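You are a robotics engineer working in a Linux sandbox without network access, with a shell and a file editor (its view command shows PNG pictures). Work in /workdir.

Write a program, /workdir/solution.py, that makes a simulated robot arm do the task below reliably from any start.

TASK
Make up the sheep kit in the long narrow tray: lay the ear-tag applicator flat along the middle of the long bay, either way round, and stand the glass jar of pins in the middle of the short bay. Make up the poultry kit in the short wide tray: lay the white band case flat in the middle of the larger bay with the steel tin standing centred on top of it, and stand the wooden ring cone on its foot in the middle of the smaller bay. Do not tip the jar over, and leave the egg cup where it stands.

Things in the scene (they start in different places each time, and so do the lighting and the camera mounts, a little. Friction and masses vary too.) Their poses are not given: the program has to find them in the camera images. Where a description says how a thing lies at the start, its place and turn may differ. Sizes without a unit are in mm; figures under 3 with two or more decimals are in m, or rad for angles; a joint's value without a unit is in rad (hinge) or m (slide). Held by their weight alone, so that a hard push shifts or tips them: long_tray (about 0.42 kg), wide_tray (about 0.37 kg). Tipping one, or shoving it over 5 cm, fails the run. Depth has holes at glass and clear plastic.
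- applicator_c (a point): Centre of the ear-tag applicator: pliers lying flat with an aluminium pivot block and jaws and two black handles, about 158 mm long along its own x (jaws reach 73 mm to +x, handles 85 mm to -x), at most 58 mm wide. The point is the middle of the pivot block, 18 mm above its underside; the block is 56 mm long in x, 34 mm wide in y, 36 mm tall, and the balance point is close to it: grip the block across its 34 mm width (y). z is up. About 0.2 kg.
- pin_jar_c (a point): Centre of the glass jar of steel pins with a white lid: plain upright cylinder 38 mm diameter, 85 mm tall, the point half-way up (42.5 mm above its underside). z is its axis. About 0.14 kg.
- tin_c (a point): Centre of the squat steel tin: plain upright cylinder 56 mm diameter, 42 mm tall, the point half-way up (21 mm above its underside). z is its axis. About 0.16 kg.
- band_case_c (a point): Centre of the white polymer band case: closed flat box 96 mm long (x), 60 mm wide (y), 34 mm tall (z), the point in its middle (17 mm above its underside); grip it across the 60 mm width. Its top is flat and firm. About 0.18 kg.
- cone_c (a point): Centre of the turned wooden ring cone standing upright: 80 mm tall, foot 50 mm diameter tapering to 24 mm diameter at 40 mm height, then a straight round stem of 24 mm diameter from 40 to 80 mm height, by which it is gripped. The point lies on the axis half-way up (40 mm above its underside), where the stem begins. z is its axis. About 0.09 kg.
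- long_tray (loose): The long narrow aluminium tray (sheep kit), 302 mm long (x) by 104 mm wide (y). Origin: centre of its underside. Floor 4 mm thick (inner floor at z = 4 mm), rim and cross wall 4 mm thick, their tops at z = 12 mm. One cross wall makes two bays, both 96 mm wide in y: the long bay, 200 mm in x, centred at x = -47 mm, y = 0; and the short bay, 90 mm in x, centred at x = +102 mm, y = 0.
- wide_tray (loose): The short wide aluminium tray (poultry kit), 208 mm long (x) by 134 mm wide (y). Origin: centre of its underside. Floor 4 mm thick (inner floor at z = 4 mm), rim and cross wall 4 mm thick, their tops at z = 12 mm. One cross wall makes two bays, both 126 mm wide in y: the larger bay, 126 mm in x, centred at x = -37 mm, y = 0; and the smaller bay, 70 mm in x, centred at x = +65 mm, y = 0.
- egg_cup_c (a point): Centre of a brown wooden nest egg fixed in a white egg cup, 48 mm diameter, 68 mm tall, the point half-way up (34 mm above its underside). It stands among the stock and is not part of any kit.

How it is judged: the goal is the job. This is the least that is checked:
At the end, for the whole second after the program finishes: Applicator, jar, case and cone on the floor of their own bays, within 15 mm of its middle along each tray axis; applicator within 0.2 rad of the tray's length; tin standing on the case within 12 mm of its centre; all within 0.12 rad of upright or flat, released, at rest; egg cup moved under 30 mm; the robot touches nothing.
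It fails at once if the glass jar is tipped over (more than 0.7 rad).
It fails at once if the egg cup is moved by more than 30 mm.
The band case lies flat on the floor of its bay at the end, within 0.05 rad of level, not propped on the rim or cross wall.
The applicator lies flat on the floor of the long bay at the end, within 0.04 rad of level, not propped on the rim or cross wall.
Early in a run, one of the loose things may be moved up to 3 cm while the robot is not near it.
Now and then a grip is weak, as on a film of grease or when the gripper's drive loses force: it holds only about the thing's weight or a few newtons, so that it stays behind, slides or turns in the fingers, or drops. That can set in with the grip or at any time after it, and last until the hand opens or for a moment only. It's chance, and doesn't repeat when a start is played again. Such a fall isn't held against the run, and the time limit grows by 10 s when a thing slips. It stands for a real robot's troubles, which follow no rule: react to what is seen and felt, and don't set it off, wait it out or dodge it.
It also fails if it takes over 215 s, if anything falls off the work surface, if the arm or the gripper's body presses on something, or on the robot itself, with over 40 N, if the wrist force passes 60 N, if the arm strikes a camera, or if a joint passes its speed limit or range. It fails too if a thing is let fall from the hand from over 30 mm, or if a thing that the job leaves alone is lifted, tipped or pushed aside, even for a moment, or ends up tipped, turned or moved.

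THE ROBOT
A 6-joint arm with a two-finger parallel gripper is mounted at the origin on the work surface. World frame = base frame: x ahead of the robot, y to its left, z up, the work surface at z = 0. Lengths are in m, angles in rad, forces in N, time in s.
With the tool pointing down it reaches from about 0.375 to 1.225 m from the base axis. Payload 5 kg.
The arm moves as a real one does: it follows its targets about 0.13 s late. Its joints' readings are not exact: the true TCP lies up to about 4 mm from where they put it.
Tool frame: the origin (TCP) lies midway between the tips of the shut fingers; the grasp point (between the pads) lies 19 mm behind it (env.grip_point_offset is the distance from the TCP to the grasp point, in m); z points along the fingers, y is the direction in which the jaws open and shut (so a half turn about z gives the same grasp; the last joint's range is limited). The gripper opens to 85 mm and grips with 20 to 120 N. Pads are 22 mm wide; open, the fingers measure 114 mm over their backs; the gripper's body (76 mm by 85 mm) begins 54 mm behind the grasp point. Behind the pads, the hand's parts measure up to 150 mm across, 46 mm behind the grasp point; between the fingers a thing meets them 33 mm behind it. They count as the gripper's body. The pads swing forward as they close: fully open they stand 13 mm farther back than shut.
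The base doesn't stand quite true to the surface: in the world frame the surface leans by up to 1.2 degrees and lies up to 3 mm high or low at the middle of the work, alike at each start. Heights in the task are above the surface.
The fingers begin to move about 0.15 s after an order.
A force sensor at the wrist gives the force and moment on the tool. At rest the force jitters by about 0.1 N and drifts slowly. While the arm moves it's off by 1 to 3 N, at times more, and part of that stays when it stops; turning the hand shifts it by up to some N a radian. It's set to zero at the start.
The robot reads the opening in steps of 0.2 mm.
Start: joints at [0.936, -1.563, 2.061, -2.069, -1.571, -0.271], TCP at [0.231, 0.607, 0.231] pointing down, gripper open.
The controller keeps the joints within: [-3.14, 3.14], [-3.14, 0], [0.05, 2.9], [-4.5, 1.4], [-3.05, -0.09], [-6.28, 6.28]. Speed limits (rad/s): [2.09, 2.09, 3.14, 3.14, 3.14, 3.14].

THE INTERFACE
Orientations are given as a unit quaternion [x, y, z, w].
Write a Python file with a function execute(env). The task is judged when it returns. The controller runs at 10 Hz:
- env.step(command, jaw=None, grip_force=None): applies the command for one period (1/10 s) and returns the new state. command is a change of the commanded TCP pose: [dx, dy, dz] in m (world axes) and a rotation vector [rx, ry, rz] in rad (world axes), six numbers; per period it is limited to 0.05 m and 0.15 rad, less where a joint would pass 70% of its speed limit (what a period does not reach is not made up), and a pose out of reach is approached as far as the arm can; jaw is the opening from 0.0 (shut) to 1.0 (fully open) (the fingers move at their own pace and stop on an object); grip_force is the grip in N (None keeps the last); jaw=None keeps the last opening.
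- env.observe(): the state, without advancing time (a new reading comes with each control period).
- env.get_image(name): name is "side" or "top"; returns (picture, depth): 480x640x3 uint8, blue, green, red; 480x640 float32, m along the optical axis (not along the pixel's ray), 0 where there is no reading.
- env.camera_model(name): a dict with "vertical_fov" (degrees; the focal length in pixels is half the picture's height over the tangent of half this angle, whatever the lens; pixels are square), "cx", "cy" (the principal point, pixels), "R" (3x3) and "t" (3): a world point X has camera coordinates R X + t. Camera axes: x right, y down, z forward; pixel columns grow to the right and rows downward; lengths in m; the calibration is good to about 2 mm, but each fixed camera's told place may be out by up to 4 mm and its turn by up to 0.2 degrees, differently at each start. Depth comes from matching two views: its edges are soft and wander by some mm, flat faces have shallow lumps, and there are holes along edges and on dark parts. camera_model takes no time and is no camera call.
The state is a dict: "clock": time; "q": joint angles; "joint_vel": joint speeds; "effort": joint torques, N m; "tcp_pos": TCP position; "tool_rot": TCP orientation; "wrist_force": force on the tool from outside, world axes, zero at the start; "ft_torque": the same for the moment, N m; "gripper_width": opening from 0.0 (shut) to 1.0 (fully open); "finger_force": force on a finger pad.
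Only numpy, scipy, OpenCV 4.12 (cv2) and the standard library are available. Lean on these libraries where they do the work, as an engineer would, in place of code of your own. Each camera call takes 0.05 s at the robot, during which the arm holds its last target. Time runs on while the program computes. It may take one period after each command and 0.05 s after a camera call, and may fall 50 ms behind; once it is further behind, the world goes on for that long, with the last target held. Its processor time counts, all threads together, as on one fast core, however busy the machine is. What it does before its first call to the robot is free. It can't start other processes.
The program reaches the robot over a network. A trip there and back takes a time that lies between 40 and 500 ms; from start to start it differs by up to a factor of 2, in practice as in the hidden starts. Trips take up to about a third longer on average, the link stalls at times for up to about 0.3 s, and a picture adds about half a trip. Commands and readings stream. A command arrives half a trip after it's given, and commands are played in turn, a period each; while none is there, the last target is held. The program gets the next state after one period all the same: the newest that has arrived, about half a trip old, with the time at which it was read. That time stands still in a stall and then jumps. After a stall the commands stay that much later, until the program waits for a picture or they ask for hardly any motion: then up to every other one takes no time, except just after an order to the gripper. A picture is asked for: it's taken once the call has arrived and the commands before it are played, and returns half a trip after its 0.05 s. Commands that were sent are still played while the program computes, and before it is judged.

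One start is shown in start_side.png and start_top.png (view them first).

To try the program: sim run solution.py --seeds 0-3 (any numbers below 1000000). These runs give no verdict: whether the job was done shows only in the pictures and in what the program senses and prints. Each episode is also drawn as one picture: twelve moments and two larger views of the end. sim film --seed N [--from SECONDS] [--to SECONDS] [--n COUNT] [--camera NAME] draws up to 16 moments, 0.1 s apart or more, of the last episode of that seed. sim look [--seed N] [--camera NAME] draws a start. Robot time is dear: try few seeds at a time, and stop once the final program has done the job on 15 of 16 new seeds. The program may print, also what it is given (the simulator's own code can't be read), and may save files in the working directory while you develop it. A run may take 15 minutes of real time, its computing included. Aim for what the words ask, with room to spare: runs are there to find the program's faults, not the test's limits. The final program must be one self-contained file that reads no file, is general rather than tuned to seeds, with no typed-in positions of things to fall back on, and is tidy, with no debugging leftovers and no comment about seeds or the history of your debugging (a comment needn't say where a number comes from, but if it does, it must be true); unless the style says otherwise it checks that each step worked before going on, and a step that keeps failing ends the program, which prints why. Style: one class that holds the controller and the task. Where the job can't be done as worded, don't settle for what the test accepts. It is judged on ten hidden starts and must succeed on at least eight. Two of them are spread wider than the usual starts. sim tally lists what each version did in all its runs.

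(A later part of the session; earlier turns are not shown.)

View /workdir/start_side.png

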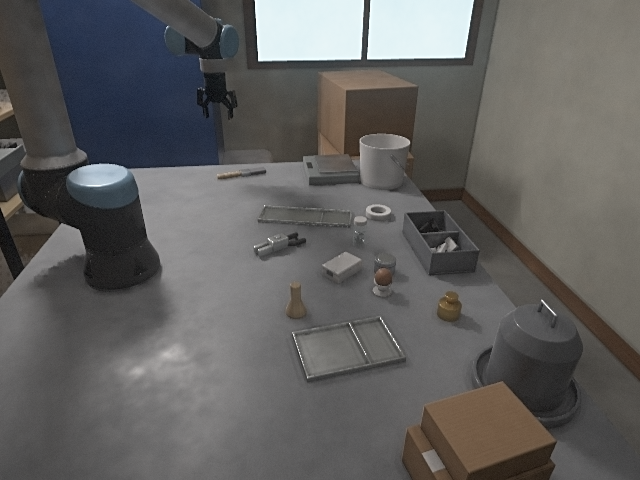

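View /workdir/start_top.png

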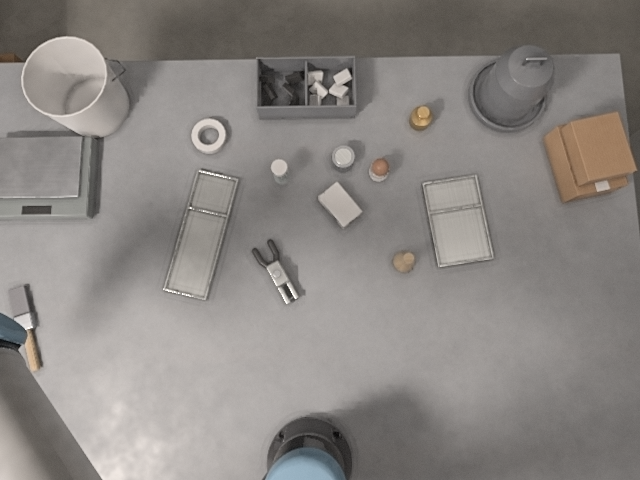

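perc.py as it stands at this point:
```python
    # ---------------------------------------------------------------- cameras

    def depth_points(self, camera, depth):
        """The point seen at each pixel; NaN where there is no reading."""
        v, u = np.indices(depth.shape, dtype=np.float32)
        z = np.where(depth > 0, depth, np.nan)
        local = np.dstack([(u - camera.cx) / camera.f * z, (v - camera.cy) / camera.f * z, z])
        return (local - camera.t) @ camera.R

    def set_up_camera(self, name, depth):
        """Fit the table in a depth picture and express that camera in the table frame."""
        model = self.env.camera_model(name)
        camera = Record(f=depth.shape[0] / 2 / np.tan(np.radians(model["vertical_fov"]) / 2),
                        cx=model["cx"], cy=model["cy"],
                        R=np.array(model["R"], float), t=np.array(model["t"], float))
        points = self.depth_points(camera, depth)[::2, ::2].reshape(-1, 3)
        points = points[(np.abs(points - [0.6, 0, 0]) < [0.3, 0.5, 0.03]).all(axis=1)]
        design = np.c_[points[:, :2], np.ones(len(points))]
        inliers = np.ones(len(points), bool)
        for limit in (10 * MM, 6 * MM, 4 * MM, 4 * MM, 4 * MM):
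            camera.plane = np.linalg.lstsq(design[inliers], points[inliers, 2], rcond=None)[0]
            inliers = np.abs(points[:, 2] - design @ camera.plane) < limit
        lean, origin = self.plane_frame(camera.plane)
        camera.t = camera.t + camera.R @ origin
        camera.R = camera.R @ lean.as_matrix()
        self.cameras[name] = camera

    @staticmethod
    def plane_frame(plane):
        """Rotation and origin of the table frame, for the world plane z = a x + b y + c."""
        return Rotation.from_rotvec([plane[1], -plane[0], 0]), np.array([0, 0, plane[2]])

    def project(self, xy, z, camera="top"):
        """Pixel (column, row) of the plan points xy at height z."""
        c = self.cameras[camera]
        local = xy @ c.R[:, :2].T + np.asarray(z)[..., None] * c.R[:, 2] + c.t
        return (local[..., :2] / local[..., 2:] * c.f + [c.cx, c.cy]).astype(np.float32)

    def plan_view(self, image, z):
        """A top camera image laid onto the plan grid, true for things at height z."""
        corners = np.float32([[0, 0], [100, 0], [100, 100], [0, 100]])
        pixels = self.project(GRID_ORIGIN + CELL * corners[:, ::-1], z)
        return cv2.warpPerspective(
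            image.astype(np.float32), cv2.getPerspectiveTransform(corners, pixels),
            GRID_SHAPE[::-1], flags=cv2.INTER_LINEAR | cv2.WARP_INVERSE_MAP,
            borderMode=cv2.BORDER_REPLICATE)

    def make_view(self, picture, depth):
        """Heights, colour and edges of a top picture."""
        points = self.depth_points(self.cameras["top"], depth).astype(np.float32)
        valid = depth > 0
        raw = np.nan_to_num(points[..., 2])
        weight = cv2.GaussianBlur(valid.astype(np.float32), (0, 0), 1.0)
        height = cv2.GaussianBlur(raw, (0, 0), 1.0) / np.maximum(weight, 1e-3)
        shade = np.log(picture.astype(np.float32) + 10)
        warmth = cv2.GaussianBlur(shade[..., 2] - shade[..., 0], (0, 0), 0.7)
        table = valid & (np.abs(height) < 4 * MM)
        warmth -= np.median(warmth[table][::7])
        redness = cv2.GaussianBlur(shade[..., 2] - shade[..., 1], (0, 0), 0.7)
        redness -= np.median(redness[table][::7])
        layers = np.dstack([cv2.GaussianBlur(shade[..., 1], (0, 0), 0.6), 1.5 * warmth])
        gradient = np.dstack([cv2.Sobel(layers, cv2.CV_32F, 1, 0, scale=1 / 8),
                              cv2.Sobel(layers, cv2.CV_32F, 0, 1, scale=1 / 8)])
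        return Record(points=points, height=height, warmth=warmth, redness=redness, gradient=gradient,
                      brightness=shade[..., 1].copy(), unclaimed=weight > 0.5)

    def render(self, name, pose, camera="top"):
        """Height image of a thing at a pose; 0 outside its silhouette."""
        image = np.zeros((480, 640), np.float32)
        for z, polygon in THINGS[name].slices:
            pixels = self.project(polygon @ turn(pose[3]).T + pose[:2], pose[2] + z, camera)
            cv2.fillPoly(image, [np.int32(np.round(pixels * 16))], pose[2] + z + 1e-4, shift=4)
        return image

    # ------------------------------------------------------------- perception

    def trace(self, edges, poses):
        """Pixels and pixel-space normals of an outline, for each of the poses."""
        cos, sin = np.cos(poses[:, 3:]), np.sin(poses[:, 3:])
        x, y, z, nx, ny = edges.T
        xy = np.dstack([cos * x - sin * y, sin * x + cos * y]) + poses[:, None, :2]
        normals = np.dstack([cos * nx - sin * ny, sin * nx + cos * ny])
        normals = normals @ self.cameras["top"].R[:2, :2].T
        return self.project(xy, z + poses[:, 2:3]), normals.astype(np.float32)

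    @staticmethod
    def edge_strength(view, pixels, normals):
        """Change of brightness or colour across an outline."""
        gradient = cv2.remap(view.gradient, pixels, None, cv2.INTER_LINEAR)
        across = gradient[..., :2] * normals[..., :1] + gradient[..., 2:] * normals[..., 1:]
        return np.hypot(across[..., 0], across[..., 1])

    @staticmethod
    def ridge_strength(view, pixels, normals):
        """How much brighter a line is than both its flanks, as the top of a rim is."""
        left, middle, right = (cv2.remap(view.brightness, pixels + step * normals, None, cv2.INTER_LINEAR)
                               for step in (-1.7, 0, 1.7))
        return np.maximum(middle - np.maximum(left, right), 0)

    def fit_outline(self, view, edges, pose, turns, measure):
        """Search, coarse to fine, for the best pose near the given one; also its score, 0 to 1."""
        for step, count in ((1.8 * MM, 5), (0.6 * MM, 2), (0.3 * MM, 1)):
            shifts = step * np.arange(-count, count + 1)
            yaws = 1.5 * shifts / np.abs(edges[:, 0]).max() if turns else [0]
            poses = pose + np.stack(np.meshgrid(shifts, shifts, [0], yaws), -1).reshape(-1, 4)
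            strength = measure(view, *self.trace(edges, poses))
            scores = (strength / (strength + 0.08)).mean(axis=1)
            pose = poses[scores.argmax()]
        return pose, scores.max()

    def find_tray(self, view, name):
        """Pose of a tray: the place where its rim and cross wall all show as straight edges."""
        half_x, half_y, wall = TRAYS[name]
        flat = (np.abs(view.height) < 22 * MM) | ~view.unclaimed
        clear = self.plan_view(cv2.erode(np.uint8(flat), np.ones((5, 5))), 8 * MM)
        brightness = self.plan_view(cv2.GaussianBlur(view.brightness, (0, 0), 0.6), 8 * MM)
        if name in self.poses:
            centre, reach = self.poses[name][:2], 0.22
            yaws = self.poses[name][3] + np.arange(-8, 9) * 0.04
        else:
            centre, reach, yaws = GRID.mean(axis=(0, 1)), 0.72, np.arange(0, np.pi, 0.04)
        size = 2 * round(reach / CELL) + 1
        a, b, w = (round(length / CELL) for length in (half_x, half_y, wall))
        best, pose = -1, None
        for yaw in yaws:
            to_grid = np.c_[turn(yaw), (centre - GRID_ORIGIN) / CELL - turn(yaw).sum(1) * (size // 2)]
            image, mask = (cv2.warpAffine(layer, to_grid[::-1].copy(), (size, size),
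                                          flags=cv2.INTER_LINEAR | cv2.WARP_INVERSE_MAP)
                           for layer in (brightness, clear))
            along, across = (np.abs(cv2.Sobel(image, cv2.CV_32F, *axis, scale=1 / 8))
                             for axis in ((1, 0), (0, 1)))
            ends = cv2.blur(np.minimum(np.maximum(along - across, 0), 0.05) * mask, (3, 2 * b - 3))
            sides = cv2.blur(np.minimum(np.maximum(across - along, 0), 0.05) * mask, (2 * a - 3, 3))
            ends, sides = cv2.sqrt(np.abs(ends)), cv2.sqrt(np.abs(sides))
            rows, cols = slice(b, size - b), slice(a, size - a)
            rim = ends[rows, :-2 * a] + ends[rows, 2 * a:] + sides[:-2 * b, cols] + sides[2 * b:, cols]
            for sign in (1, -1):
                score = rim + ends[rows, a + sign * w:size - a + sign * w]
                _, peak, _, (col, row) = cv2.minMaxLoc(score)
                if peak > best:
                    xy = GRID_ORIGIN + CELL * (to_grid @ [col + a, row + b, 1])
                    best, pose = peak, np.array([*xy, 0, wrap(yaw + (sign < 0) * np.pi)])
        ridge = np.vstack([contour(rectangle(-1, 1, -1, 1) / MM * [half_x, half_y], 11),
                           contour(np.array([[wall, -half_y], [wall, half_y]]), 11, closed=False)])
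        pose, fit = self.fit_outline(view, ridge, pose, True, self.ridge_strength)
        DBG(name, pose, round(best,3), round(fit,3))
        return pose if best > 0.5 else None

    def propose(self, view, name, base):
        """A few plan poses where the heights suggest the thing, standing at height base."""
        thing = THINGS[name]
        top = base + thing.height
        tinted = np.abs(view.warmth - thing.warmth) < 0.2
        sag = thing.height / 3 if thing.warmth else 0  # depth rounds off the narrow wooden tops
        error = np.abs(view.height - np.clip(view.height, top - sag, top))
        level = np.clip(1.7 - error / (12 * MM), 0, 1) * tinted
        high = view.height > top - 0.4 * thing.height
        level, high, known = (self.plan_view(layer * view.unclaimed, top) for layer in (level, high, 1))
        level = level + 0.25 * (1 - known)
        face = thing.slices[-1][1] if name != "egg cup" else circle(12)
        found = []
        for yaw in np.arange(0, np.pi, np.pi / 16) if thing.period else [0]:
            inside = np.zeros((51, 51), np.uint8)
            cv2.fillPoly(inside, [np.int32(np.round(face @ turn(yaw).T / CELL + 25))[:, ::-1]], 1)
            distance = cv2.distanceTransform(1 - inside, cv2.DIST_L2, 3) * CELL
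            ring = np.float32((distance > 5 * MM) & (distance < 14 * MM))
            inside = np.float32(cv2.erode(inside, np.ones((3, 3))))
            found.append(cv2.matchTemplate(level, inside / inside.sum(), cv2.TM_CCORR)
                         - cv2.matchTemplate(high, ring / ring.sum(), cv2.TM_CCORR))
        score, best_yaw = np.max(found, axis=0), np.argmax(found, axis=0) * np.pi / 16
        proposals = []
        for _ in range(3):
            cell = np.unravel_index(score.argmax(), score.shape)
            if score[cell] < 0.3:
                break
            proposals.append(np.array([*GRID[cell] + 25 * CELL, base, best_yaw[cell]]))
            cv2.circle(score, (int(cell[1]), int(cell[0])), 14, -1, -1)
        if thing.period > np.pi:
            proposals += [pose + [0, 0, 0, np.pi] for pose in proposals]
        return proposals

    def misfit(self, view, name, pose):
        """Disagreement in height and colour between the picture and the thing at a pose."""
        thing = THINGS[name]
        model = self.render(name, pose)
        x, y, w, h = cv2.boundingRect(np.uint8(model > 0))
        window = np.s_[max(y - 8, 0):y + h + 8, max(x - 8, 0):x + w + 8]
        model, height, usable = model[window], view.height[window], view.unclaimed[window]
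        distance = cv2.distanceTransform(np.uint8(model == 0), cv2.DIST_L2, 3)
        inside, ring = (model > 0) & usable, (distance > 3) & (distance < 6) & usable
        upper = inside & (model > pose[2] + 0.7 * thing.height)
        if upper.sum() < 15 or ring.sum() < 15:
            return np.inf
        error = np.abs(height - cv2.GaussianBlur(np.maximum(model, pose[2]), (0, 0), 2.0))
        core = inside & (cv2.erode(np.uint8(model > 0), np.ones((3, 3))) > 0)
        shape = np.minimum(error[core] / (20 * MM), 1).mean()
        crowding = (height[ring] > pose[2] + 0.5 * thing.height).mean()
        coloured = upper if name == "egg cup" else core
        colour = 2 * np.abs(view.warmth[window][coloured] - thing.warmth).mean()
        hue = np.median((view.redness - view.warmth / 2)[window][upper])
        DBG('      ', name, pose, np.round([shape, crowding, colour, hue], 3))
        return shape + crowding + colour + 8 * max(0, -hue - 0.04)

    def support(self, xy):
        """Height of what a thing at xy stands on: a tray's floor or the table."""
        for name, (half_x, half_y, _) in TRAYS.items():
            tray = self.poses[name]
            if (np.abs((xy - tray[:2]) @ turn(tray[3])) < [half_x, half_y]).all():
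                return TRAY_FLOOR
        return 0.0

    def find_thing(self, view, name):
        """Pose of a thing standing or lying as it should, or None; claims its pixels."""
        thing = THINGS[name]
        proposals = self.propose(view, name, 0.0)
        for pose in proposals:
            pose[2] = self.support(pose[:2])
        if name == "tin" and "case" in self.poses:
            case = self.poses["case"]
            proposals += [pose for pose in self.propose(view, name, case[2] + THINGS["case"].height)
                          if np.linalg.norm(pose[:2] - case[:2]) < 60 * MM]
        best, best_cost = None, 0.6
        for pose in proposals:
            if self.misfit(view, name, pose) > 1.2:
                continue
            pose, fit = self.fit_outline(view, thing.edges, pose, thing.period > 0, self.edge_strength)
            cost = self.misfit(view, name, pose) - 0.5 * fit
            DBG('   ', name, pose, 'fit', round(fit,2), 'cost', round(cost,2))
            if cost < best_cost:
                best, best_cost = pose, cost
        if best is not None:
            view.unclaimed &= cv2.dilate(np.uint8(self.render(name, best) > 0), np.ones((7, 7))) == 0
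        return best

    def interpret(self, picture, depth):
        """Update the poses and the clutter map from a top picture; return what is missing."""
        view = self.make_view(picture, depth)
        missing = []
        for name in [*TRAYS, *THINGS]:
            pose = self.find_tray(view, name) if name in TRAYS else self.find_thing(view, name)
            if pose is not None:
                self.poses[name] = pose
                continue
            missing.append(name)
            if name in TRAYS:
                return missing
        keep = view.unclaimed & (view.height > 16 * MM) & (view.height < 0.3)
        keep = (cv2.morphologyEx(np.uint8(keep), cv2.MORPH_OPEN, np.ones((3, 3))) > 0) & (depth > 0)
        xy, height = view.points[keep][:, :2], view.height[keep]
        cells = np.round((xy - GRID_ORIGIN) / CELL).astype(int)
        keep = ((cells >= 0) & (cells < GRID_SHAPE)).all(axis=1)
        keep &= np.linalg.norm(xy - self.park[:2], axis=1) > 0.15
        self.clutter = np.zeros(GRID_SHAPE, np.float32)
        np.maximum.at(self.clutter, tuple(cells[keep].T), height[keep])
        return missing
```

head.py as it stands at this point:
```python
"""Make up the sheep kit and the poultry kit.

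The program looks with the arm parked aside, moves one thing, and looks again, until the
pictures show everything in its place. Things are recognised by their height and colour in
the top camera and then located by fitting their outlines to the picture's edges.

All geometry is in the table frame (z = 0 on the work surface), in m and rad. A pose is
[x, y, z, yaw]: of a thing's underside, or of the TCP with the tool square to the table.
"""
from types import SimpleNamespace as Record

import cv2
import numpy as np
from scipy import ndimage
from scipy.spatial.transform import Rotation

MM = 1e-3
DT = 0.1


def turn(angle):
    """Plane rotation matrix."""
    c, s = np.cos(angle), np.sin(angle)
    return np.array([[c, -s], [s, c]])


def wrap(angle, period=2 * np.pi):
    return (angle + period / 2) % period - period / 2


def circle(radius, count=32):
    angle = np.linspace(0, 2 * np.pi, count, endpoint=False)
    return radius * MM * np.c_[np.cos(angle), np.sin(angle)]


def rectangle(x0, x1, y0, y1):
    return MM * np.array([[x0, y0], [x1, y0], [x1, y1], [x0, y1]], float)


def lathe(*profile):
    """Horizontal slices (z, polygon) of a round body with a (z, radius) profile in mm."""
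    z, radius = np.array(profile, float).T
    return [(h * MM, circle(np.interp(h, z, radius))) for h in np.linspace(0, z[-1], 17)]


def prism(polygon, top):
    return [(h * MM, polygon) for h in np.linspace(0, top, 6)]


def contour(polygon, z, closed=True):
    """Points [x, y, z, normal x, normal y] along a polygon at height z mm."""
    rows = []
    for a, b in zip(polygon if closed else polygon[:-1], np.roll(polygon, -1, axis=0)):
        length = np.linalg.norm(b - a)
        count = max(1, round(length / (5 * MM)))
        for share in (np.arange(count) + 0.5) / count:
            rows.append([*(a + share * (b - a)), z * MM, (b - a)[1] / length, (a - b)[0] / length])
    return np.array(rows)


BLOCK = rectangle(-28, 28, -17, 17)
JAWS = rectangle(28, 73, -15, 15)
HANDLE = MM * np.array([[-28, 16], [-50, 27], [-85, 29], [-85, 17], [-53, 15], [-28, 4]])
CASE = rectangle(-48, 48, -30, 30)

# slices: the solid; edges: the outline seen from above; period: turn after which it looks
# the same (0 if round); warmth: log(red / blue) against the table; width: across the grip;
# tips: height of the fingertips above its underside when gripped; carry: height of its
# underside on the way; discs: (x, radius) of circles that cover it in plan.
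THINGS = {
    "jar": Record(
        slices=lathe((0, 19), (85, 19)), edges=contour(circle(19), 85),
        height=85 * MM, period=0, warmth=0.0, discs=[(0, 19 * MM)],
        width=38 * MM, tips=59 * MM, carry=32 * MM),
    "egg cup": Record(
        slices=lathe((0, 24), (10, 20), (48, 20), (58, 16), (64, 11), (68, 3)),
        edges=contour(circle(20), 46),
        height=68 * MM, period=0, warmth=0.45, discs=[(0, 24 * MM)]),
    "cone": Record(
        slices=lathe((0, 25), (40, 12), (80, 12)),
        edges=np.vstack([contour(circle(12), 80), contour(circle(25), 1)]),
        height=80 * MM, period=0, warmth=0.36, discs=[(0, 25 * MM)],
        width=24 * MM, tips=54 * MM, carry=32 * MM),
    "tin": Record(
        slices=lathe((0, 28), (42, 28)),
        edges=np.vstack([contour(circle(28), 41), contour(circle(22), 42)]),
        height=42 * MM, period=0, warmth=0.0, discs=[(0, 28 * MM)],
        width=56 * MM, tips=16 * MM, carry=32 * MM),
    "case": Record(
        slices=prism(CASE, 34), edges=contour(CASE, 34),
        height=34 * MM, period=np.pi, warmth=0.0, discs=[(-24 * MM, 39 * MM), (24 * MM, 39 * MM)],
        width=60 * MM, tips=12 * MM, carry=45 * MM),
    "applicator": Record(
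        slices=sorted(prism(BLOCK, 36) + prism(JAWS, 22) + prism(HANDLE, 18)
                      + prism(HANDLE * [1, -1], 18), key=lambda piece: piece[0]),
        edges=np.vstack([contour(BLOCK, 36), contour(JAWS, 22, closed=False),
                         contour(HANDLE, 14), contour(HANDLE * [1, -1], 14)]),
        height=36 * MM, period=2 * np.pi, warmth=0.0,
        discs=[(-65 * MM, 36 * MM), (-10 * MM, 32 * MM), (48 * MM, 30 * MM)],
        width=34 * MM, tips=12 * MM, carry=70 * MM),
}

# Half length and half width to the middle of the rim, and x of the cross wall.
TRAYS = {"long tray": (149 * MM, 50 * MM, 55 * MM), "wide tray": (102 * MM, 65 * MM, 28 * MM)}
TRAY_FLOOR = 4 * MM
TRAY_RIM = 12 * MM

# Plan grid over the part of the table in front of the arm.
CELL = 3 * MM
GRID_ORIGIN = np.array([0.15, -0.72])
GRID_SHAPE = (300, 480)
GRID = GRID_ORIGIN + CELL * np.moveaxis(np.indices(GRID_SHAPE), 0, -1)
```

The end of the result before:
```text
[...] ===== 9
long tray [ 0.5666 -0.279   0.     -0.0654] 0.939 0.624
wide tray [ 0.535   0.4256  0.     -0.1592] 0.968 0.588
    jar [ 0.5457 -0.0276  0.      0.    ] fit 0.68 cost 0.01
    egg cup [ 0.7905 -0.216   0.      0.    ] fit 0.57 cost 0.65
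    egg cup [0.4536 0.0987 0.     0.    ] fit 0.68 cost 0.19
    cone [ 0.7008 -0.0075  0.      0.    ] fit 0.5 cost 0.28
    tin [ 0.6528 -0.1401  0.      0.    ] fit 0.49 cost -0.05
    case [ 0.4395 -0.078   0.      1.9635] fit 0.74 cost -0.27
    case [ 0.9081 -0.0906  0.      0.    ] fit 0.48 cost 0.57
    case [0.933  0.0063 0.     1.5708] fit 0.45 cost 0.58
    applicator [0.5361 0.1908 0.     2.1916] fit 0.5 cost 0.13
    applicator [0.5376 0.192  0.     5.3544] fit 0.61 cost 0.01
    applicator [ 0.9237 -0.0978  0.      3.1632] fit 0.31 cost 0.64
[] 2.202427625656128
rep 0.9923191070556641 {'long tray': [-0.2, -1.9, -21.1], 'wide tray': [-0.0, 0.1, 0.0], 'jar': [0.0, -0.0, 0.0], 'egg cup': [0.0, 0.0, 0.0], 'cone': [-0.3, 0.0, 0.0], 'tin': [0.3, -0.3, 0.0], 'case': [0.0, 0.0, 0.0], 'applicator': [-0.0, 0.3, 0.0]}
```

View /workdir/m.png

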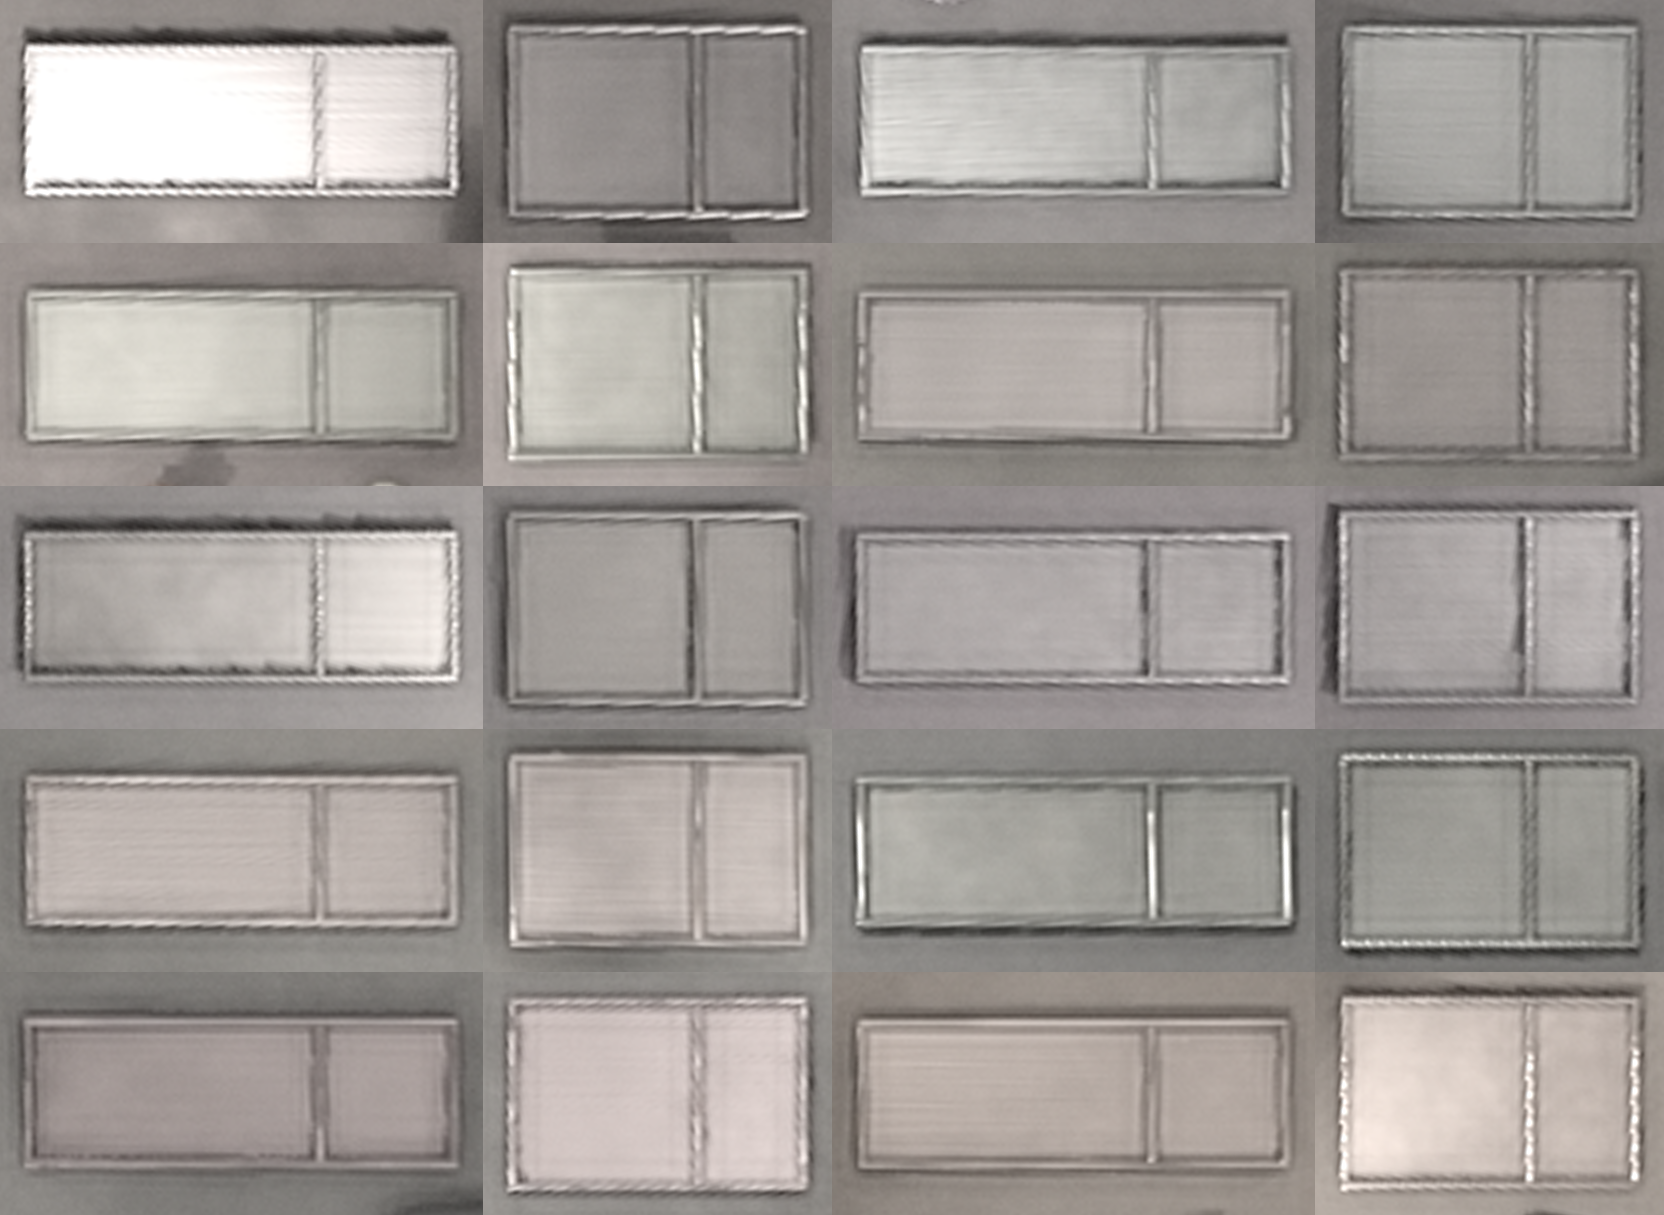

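```bash
cd /workdir; python3 - <<'E'
s=open('perc.py').read()
def R(a,b):
    global s
    assert a in s,a
    s=s.replace(a,b)
R('''        error = np.abs(height - cv2.GaussianBlur(np.maximum(model, pose[2]), (0, 0), 2.0))
        core = inside & (cv2.erode(np.uint8(model > 0), np.ones((3, 3))) > 0)
        shape = np.minimum(error[core] / (20 * MM), 1).mean()
''','''        core = inside & (cv2.erode(np.uint8(model > 0), np.ones((3, 3))) > 0)
        expected = cv2.GaussianBlur(np.maximum(model, pose[2]), (0, 0), 2.0)[core]
        shape = min(  # edges in the depth wander by a pixel or two
            np.minimum(np.abs(np.roll(height, (i, j), (0, 1))[core] - expected) / (20 * MM), 1).mean()
            for i in range(-2, 3) for j in range(-2, 3))
''')
R("((1.8 * MM, 5), (0.6 * MM, 2), (0.3 * MM, 1))","((1.8 * MM, 5), (1.2 * MM, 3), (0.4 * MM, 2))")
R('''            along, across = (np.abs(cv2.Sobel(image, cv2.CV_32F, *axis, scale=1 / 8))
                             for axis in ((1, 0), (0, 1)))
            ends = cv2.blur(np.minimum(np.maximum(along - across, 0), 0.05) * mask, (3, 2 * b - 3))
            sides = cv2.blur(np.minimum(np.maximum(across - along, 0), 0.05) * mask, (2 * a - 3, 3))
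''','''            along, across = (image - cv2.dilate(image, flanks) for flanks in (FLANKS, FLANKS.T))
            ends = cv2.blur(np.clip(along, 0, 0.1) * mask, (2, 2 * b - 3))
            sides = cv2.blur(np.clip(across, 0, 0.1) * mask, (2 * a - 3, 2))
''')
R("self.plan_view(cv2.GaussianBlur(view.brightness, (0, 0), 0.6), 8 * MM)","self.plan_view(view.brightness, TRAY_RIM)")
R("        best, pose = -1, None\n","        flanks = np.uint8([[1, 0, 0, 0, 1]])\n        best, pose = -1, None\n")
R("cv2.dilate(image, flanks) for flanks in (FLANKS, FLANKS.T)","cv2.dilate(image, k) for k in (flanks, flanks.T)")
R("        pose, fit = self.fit_outline(view, ridge","        DBG('coarse',pose)\n        pose, fit = self.fit_outline(view, ridge")
R("pose if best > 0.5 else None","pose if fit > 0.25 else None")
open('perc.py','w').write(s)
s=open('head.py').read()
s=s.replace("edges=contour(circle(20), 46),","edges=np.vstack([contour(circle(20), 48), contour(circle(24), 2)[::2]]),")
open('head.py','w').write(s)
E
export OPENBLAS_NUM_THREADS=1; python3 tp.py -v| grep -B1 -E "^(===|rep|long|wide|    (egg|cone))" | grep -v "^--"
```

```text
===== 0
coarse [ 0.3871 -0.2923  0.     -3.0616]
long tray [ 0.3853 -0.2933  0.     -3.0696] 0.649 0.356
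coarse [ 0.4361 -0.3034  0.      0.08  ]
wide tray [ 0.4333 -0.3048  0.      0.0741] 1.041 0.755
       egg cup [ 0.7664 -0.2356  0.      0.    ] [ 0.27   0.     0.197 -0.068]
    egg cup [ 0.7664 -0.2356  0.      0.    ] fit 0.58 cost 0.4
       egg cup [0.6504 0.1502 0.     0.    ] [ 0.587  0.088  0.269 -0.015]
    egg cup [0.6504 0.1502 0.     0.    ] fit 0.48 cost 0.7
       egg cup [ 0.6242 -0.0238  0.      0.    ] [0.276 0.    0.142 0.017]
    egg cup [ 0.6242 -0.0238  0.      0.    ] fit 0.62 cost 0.11
       cone [ 0.7624 -0.2328  0.      0.    ] [ 0.364  0.     0.228 -0.065]
    cone [ 0.7624 -0.2328  0.      0.    ] fit 0.48 cost 0.55
       cone [0.6564 0.1638 0.     0.    ] [ 0.263  0.     0.131 -0.012]
    cone [0.6564 0.1638 0.     0.    ] fit 0.57 cost 0.11
[] 2.246751070022583
rep 1.0361096858978271 {'long tray': [2.0, -29.7, 0.0], 'wide tray': [-0.0, 0.0, 0.0], 'jar': [0.0, 0.0, 0.0], 'egg cup': [-1.8, 0.2, 0.0], 'cone': [0.0, 0.0, 0.0], 'tin': [0.0, 0.0, 0.0], 'case': [0.0, 0.0, 0.0], 'applicator': [0.0, 0.2, 3.5]}
===== 1
coarse [0.4566 0.4175 0.     0.08  ]
long tray [0.4548 0.4153 0.     0.0498] 0.757 0.323
coarse [0.4099 0.3987 0.     0.08  ]
wide tray [0.4089 0.3987 0.     0.0594] 0.951 0.597
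       egg cup [ 0.793  -0.1998  0.      0.    ] [ 0.27   0.     0.174 -0.064]
    egg cup [ 0.793  -0.1998  0.      0.    ] fit 0.57 cost 0.35
       egg cup [0.701 0.097 0.    0.   ] [ 0.395  0.     0.363 -0.027]
    egg cup [0.701 0.097 0.    0.   ] fit 0.41 cost 0.55
       egg cup [ 0.4526 -0.1336  0.      0.    ] [0.155 0.    0.178 0.025]
    egg cup [ 0.4526 -0.1336  0.      0.    ] fit 0.66 cost 0.0
       cone [0.7004 0.0976 0.     0.    ] [ 0.228  0.     0.147 -0.027]
    cone [0.7004 0.0976 0.     0.    ] fit 0.55 cost 0.1
       cone [ 0.781  -0.1964  0.      0.    ] [ 0.33   0.     0.253 -0.067]
    cone [ 0.781  -0.1964  0.      0.    ] fit 0.49 cost 0.56
[] 2.376494884490967
rep 0.996936559677124 {'long tray': [0.2, 0.1, -0.0], 'wide tray': [-0.2, -0.2, -5.9], 'jar': [-0.0, 0.0, 0.0], 'egg cup': [0.0, -0.2, 0.0], 'cone': [-0.4, 0.0, 0.0], 'tin': [0.0, 0.0, 0.0], 'case': [0.2, 0.0, 0.0], 'applicator': [2.0, -0.2, -7.1]}
===== 2
coarse [ 0.3945  0.3489  0.     -0.2216]
long tray [ 0.3949  0.3493  0.     -0.2035] 0.799 0.622
coarse [ 0.4965 -0.419   0.      0.08  ]
wide tray [ 0.4937 -0.4198  0.      0.0653] 0.724 0.581
       egg cup [ 0.7958 -0.2428  0.      0.    ] [ 0.427  0.     0.239 -0.08 ]
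    egg cup [ 0.7958 -0.2428  0.      0.    ] fit 0.6 cost 0.68
       egg cup [0.5106 0.0062 0.     0.    ] [ 0.646  0.     0.287 -0.021]
    egg cup [0.5106 0.0062 0.     0.    ] fit 0.51 cost 0.68
       egg cup [0.5842 0.1442 0.     0.    ] [0.213 0.    0.188 0.021]
    egg cup [0.5842 0.1442 0.     0.    ] fit 0.63 cost 0.08
       cone [ 0.7906 -0.2394  0.      0.    ] [ 0.43   0.     0.246 -0.08 ]
    cone [ 0.7906 -0.2394  0.      0.    ] fit 0.47 cost 0.76
       cone [0.5164 0.0128 0.     0.    ] [ 0.307  0.     0.139 -0.021]
    cone [0.5164 0.0128 0.     0.    ] fit 0.59 cost 0.15
[] 2.198117256164551
rep 1.1024425029754639 {'long tray': [-0.3, 0.2, 0.0], 'wide tray': [-0.0, 0.4, 0.0], 'jar': [0.0, 0.0, 0.0], 'egg cup': [0.4, 0.0, 0.0], 'cone': [0.0, 0.0, 0.0], 'tin': [-0.2, 0.0, 0.0], 'case': [0.0, 0.0, 0.0], 'applicator': [-0.4, 0.0, 0.0]}
===== 3
coarse [ 0.5355 -0.455   0.      0.08  ]
long tray [ 0.5349 -0.456   0.      0.0901] 0.753 0.641
coarse [ 0.6107 -0.3946  0.     -1.5016]
wide tray [ 0.6129 -0.3964  0.     -1.4869] 0.579 0.238
['wide tray'] 1.5094001293182373
rep 0.8416316509246826 {'long tray': [-0.3, -0.2, 0.0]}
===== 4
coarse [0.4586 0.4297 0.     0.08  ]
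long tray [0.4568 0.4275 0.     0.0699] 0.892 0.644
coarse [ 0.4119  0.4109  0.     -3.0616]
wide tray [ 0.4109  0.4091  0.     -3.0704] 0.615 0.315
       egg cup [ 0.7606 -0.2274  0.      0.    ] [ 0.303  0.     0.223 -0.067]
    egg cup [ 0.7606 -0.2274  0.      0.    ] fit 0.61 cost 0.44
       egg cup [ 0.581  -0.1278  0.      0.    ] [ 0.364  0.     0.244 -0.001]
    egg cup [ 0.581  -0.1278  0.      0.    ] fit 0.49 cost 0.37
       egg cup [ 0.6838 -0.002   0.      0.    ] [0.207 0.    0.129 0.04 ]
    egg cup [ 0.6838 -0.002   0.      0.    ] fit 0.63 cost 0.02
       cone [ 0.5834 -0.13    0.      0.    ] [ 0.2    0.     0.093 -0.001]
    cone [ 0.5834 -0.13    0.      0.    ] fit 0.59 cost -0.0
       cone [ 0.756  -0.2274  0.      0.    ] [ 0.313  0.     0.257 -0.064]
    cone [ 0.756  -0.2274  0.      0.    ] fit 0.51 cost 0.51
[] 2.2933754920959473
rep 1.1753296852111816 {'long tray': [0.2, -0.2, -0.0], 'wide tray': [-0.2, -0.0, 0.0], 'jar': [0.0, 0.4, 0.0], 'egg cup': [0.0, 0.2, 0.0], 'cone': [0.2, 0.0, 0.0], 'tin': [0.0, 0.0, 0.0], 'case': [0.0, 0.0, 0.0], 'applicator': [0.0, 0.0, 0.0]}
===== 5
coarse [0.5738 0.3158 0.     0.04  ]
long tray [0.573  0.3122 0.     0.0984] 0.705 0.548
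coarse [ 0.3894 -0.299   0.     -0.1416]
wide tray [ 0.3908 -0.2976  0.     -0.1534] 0.639 0.529
       egg cup [ 0.8006 -0.2462  0.      0.    ] [ 0.306  0.     0.156 -0.09 ]
    egg cup [ 0.8006 -0.2462  0.      0.    ] fit 0.57 cost 0.58
       egg cup [ 0.5466 -0.1974  0.      0.    ] [ 0.436  0.     0.375 -0.025]
    egg cup [ 0.5466 -0.1974  0.      0.    ] fit 0.43 cost 0.6
       egg cup [0.615 0.183 0.    0.   ] [0.232 0.    0.202 0.016]
    egg cup [0.615 0.183 0.    0.   ] fit 0.63 cost 0.12
       cone [ 0.5506 -0.2008  0.      0.    ] [ 0.231  0.     0.206 -0.023]
    cone [ 0.5506 -0.2008  0.      0.    ] fit 0.55 cost 0.16
       cone [ 0.789  -0.2404  0.      0.    ] [ 0.313  0.     0.291 -0.092]
    cone [ 0.789  -0.2404  0.      0.    ] fit 0.49 cost 0.77
[] 2.3262696266174316
rep 1.0750701427459717 {'long tray': [0.2, -0.1, 0.0], 'wide tray': [0.2, -0.1, 0.0], 'jar': [0.0, 0.0, 0.0], 'egg cup': [0.2, 0.0, 0.0], 'cone': [0.0, 0.0, 0.0], 'tin': [0.0, 0.0, 0.0], 'case': [0.0, 0.0, -2.6], 'applicator': [0.0, -0.4, 7.1]}
===== 6
coarse [ 0.5277  0.4012  0.     -2.9016]
long tray [ 0.5273  0.4016  0.     -2.9056] 0.835 0.341
coarse [0.5772 0.401  0.     0.24  ]
wide tray [0.5764 0.3984 0.     0.24  ] 1.061 0.654
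       egg cup [ 0.7562 -0.2236  0.      0.    ] [ 0.257  0.     0.155 -0.057]
    egg cup [ 0.7562 -0.2236  0.      0.    ] fit 0.55 cost 0.28
       egg cup [0.7022 0.1326 0.     0.    ] [0.184 0.    0.181 0.024]
    egg cup [0.7022 0.1326 0.     0.    ] fit 0.57 cost 0.08
       egg cup [0.5582 0.1508 0.     0.    ] [0.736 0.    0.374 0.005]
    egg cup [0.5582 0.1508 0.     0.    ] fit 0.38 cost 0.92
       cone [ 0.7524 -0.2218  0.      0.    ] [ 0.344  0.     0.142 -0.055]
    cone [ 0.7524 -0.2218  0.      0.    ] fit 0.47 cost 0.38
       cone [0.5636 0.157  0.     0.    ] [0.251 0.    0.216 0.005]
    cone [0.5636 0.157  0.     0.    ] fit 0.51 cost 0.21
[] 2.3965706825256348
rep 1.0306396484375 {'long tray': [0.4, 0.4, 0.0], 'wide tray': [0.1, 0.3, 0.0], 'jar': [0.0, -0.2, 0.0], 'egg cup': [0.0, -0.2, 0.0], 'cone': [-0.2, 0.0, 0.0], 'tin': [-0.2, 0.0, 0.0], 'case': [0.0, 0.0, 0.0], 'applicator': [0.2, 0.2, 11.9]}
===== 7
coarse [ 0.4921 -0.3015  0.     -0.1416]
long tray [ 0.4943 -0.3007  0.     -0.1235] 0.773 0.682
coarse [ 0.4456  0.393   0.     -0.1416]
wide tray [ 0.4482  0.3948  0.     -0.1475] 0.957 0.663
       egg cup [ 0.7744 -0.2108  0.      0.    ] [ 0.429  0.     0.224 -0.098]
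    egg cup [ 0.7744 -0.2108  0.      0.    ] fit 0.6 cost 0.81
       egg cup [ 0.626 -0.06   0.     0.   ] [ 0.833  0.138  0.205 -0.017]
    egg cup [ 0.626 -0.06   0.     0.   ] fit 0.55 cost 0.9
       egg cup [ 0.6204 -0.1754  0.      0.    ] [0.128 0.    0.22  0.015]
    egg cup [ 0.6204 -0.1754  0.      0.    ] fit 0.62 cost 0.04
       cone [ 0.6454 -0.0578  0.      0.    ] [ 0.225  0.     0.136 -0.022]
    cone [ 0.6454 -0.0578  0.      0.    ] fit 0.58 cost 0.07
       cone [ 0.766  -0.2044  0.      0.    ] [ 0.36   0.     0.271 -0.102]
    cone [ 0.766  -0.2044  0.      0.    ] fit 0.53 cost 0.86
[] 3.143293619155884
rep 1.3776788711547852 {'long tray': [-0.0, -0.0, 0.0], 'wide tray': [-0.2, -0.0, 0.0], 'jar': [0.2, 0.0, 0.0], 'egg cup': [0.2, 0.2, 0.0], 'cone': [0.0, 0.0, 0.0], 'tin': [0.0, -0.2, 0.0], 'case': [0.0, 0.0, 0.0], 'applicator': [0.0, 0.4, 3.5]}
===== 8
coarse [ 0.567  -0.4141  0.      0.04  ]
long tray [ 0.5644 -0.4163  0.      0.0501] 1.091 0.658
coarse [ 0.5184 -0.401   0.      0.04  ]
wide tray [ 0.517  -0.4036  0.      0.0518] 0.803 0.406
       egg cup [ 0.746 -0.203  0.     0.   ] [ 0.468  0.     0.209 -0.075]
    egg cup [ 0.746 -0.203  0.     0.   ] fit 0.63 cost 0.64
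       egg cup [0.5708 0.1582 0.     0.    ] [0.467 0.    0.328 0.002]
    egg cup [0.5708 0.1582 0.     0.    ] fit 0.48 cost 0.56
       egg cup [0.6532 0.1386 0.     0.    ] [0.152 0.    0.143 0.03 ]
    egg cup [0.6532 0.1386 0.     0.    ] fit 0.64 cost -0.02
       cone [ 0.7426 -0.2008  0.      0.    ] [ 0.46   0.     0.25  -0.072]
    cone [ 0.7426 -0.2008  0.      0.    ] fit 0.53 cost 0.71
       cone [0.57  0.161 0.    0.   ] [0.174 0.    0.116 0.002]
    cone [0.57  0.161 0.    0.   ] fit 0.57 cost 0.0
[] 2.2728025913238525
rep 1.0103614330291748 {'long tray': [0.2, -0.1, 0.0], 'wide tray': [-0.2, 0.2, -3141.6], 'jar': [0.0, 0.0, 0.0], 'egg cup': [0.0, 0.0, 0.0], 'cone': [0.0, 0.4, 0.0], 'tin': [0.0, 0.0, 0.0], 'case': [0.0, 0.0, 0.0], 'applicator': [-1.4, -1.0, 10.6]}
===== 9
coarse [ 0.5634 -0.2789  0.     -0.0616]
long tray [ 0.5666 -0.2789  0.     -0.0656] 0.815 0.622
coarse [ 0.533   0.4223  0.     -0.1816]
wide tray [ 0.5352  0.4255  0.     -0.1551] 0.878 0.586
       egg cup [ 0.7926 -0.216   0.      0.    ] [ 0.401  0.     0.171 -0.077]
    egg cup [ 0.7926 -0.216   0.      0.    ] fit 0.58 cost 0.58
       egg cup [0.454  0.0994 0.     0.    ] [0.211 0.    0.217 0.023]
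    egg cup [0.454  0.0994 0.     0.    ] fit 0.64 cost 0.11
       egg cup [ 0.6934 -0.0064  0.      0.    ] [0.606 0.    0.338 0.003]
    egg cup [ 0.6934 -0.0064  0.      0.    ] fit 0.41 cost 0.74
       cone [ 0.7006 -0.0074  0.      0.    ] [0.321 0.    0.167 0.005]
    cone [ 0.7006 -0.0074  0.      0.    ] fit 0.5 cost 0.24
       cone [ 0.7888 -0.2148  0.      0.    ] [ 0.387  0.     0.173 -0.072]
    cone [ 0.7888 -0.2148  0.      0.    ] fit 0.49 cost 0.58
[] 2.2790846824645996
rep 1.0128543376922607 {'long tray': [-0.2, -0.2, -0.0], 'wide tray': [0.0, -0.0, -1.8], 'jar': [0.2, -0.4, 0.0], 'egg cup': [0.0, 0.0, 0.0], 'cone': [0.0, 0.0, 0.0], 'tin': [0.2, 0.2, 0.0], 'case': [0.0, -0.2, 0.0], 'applicator': [-0.0, 0.0, 0.0]}
```

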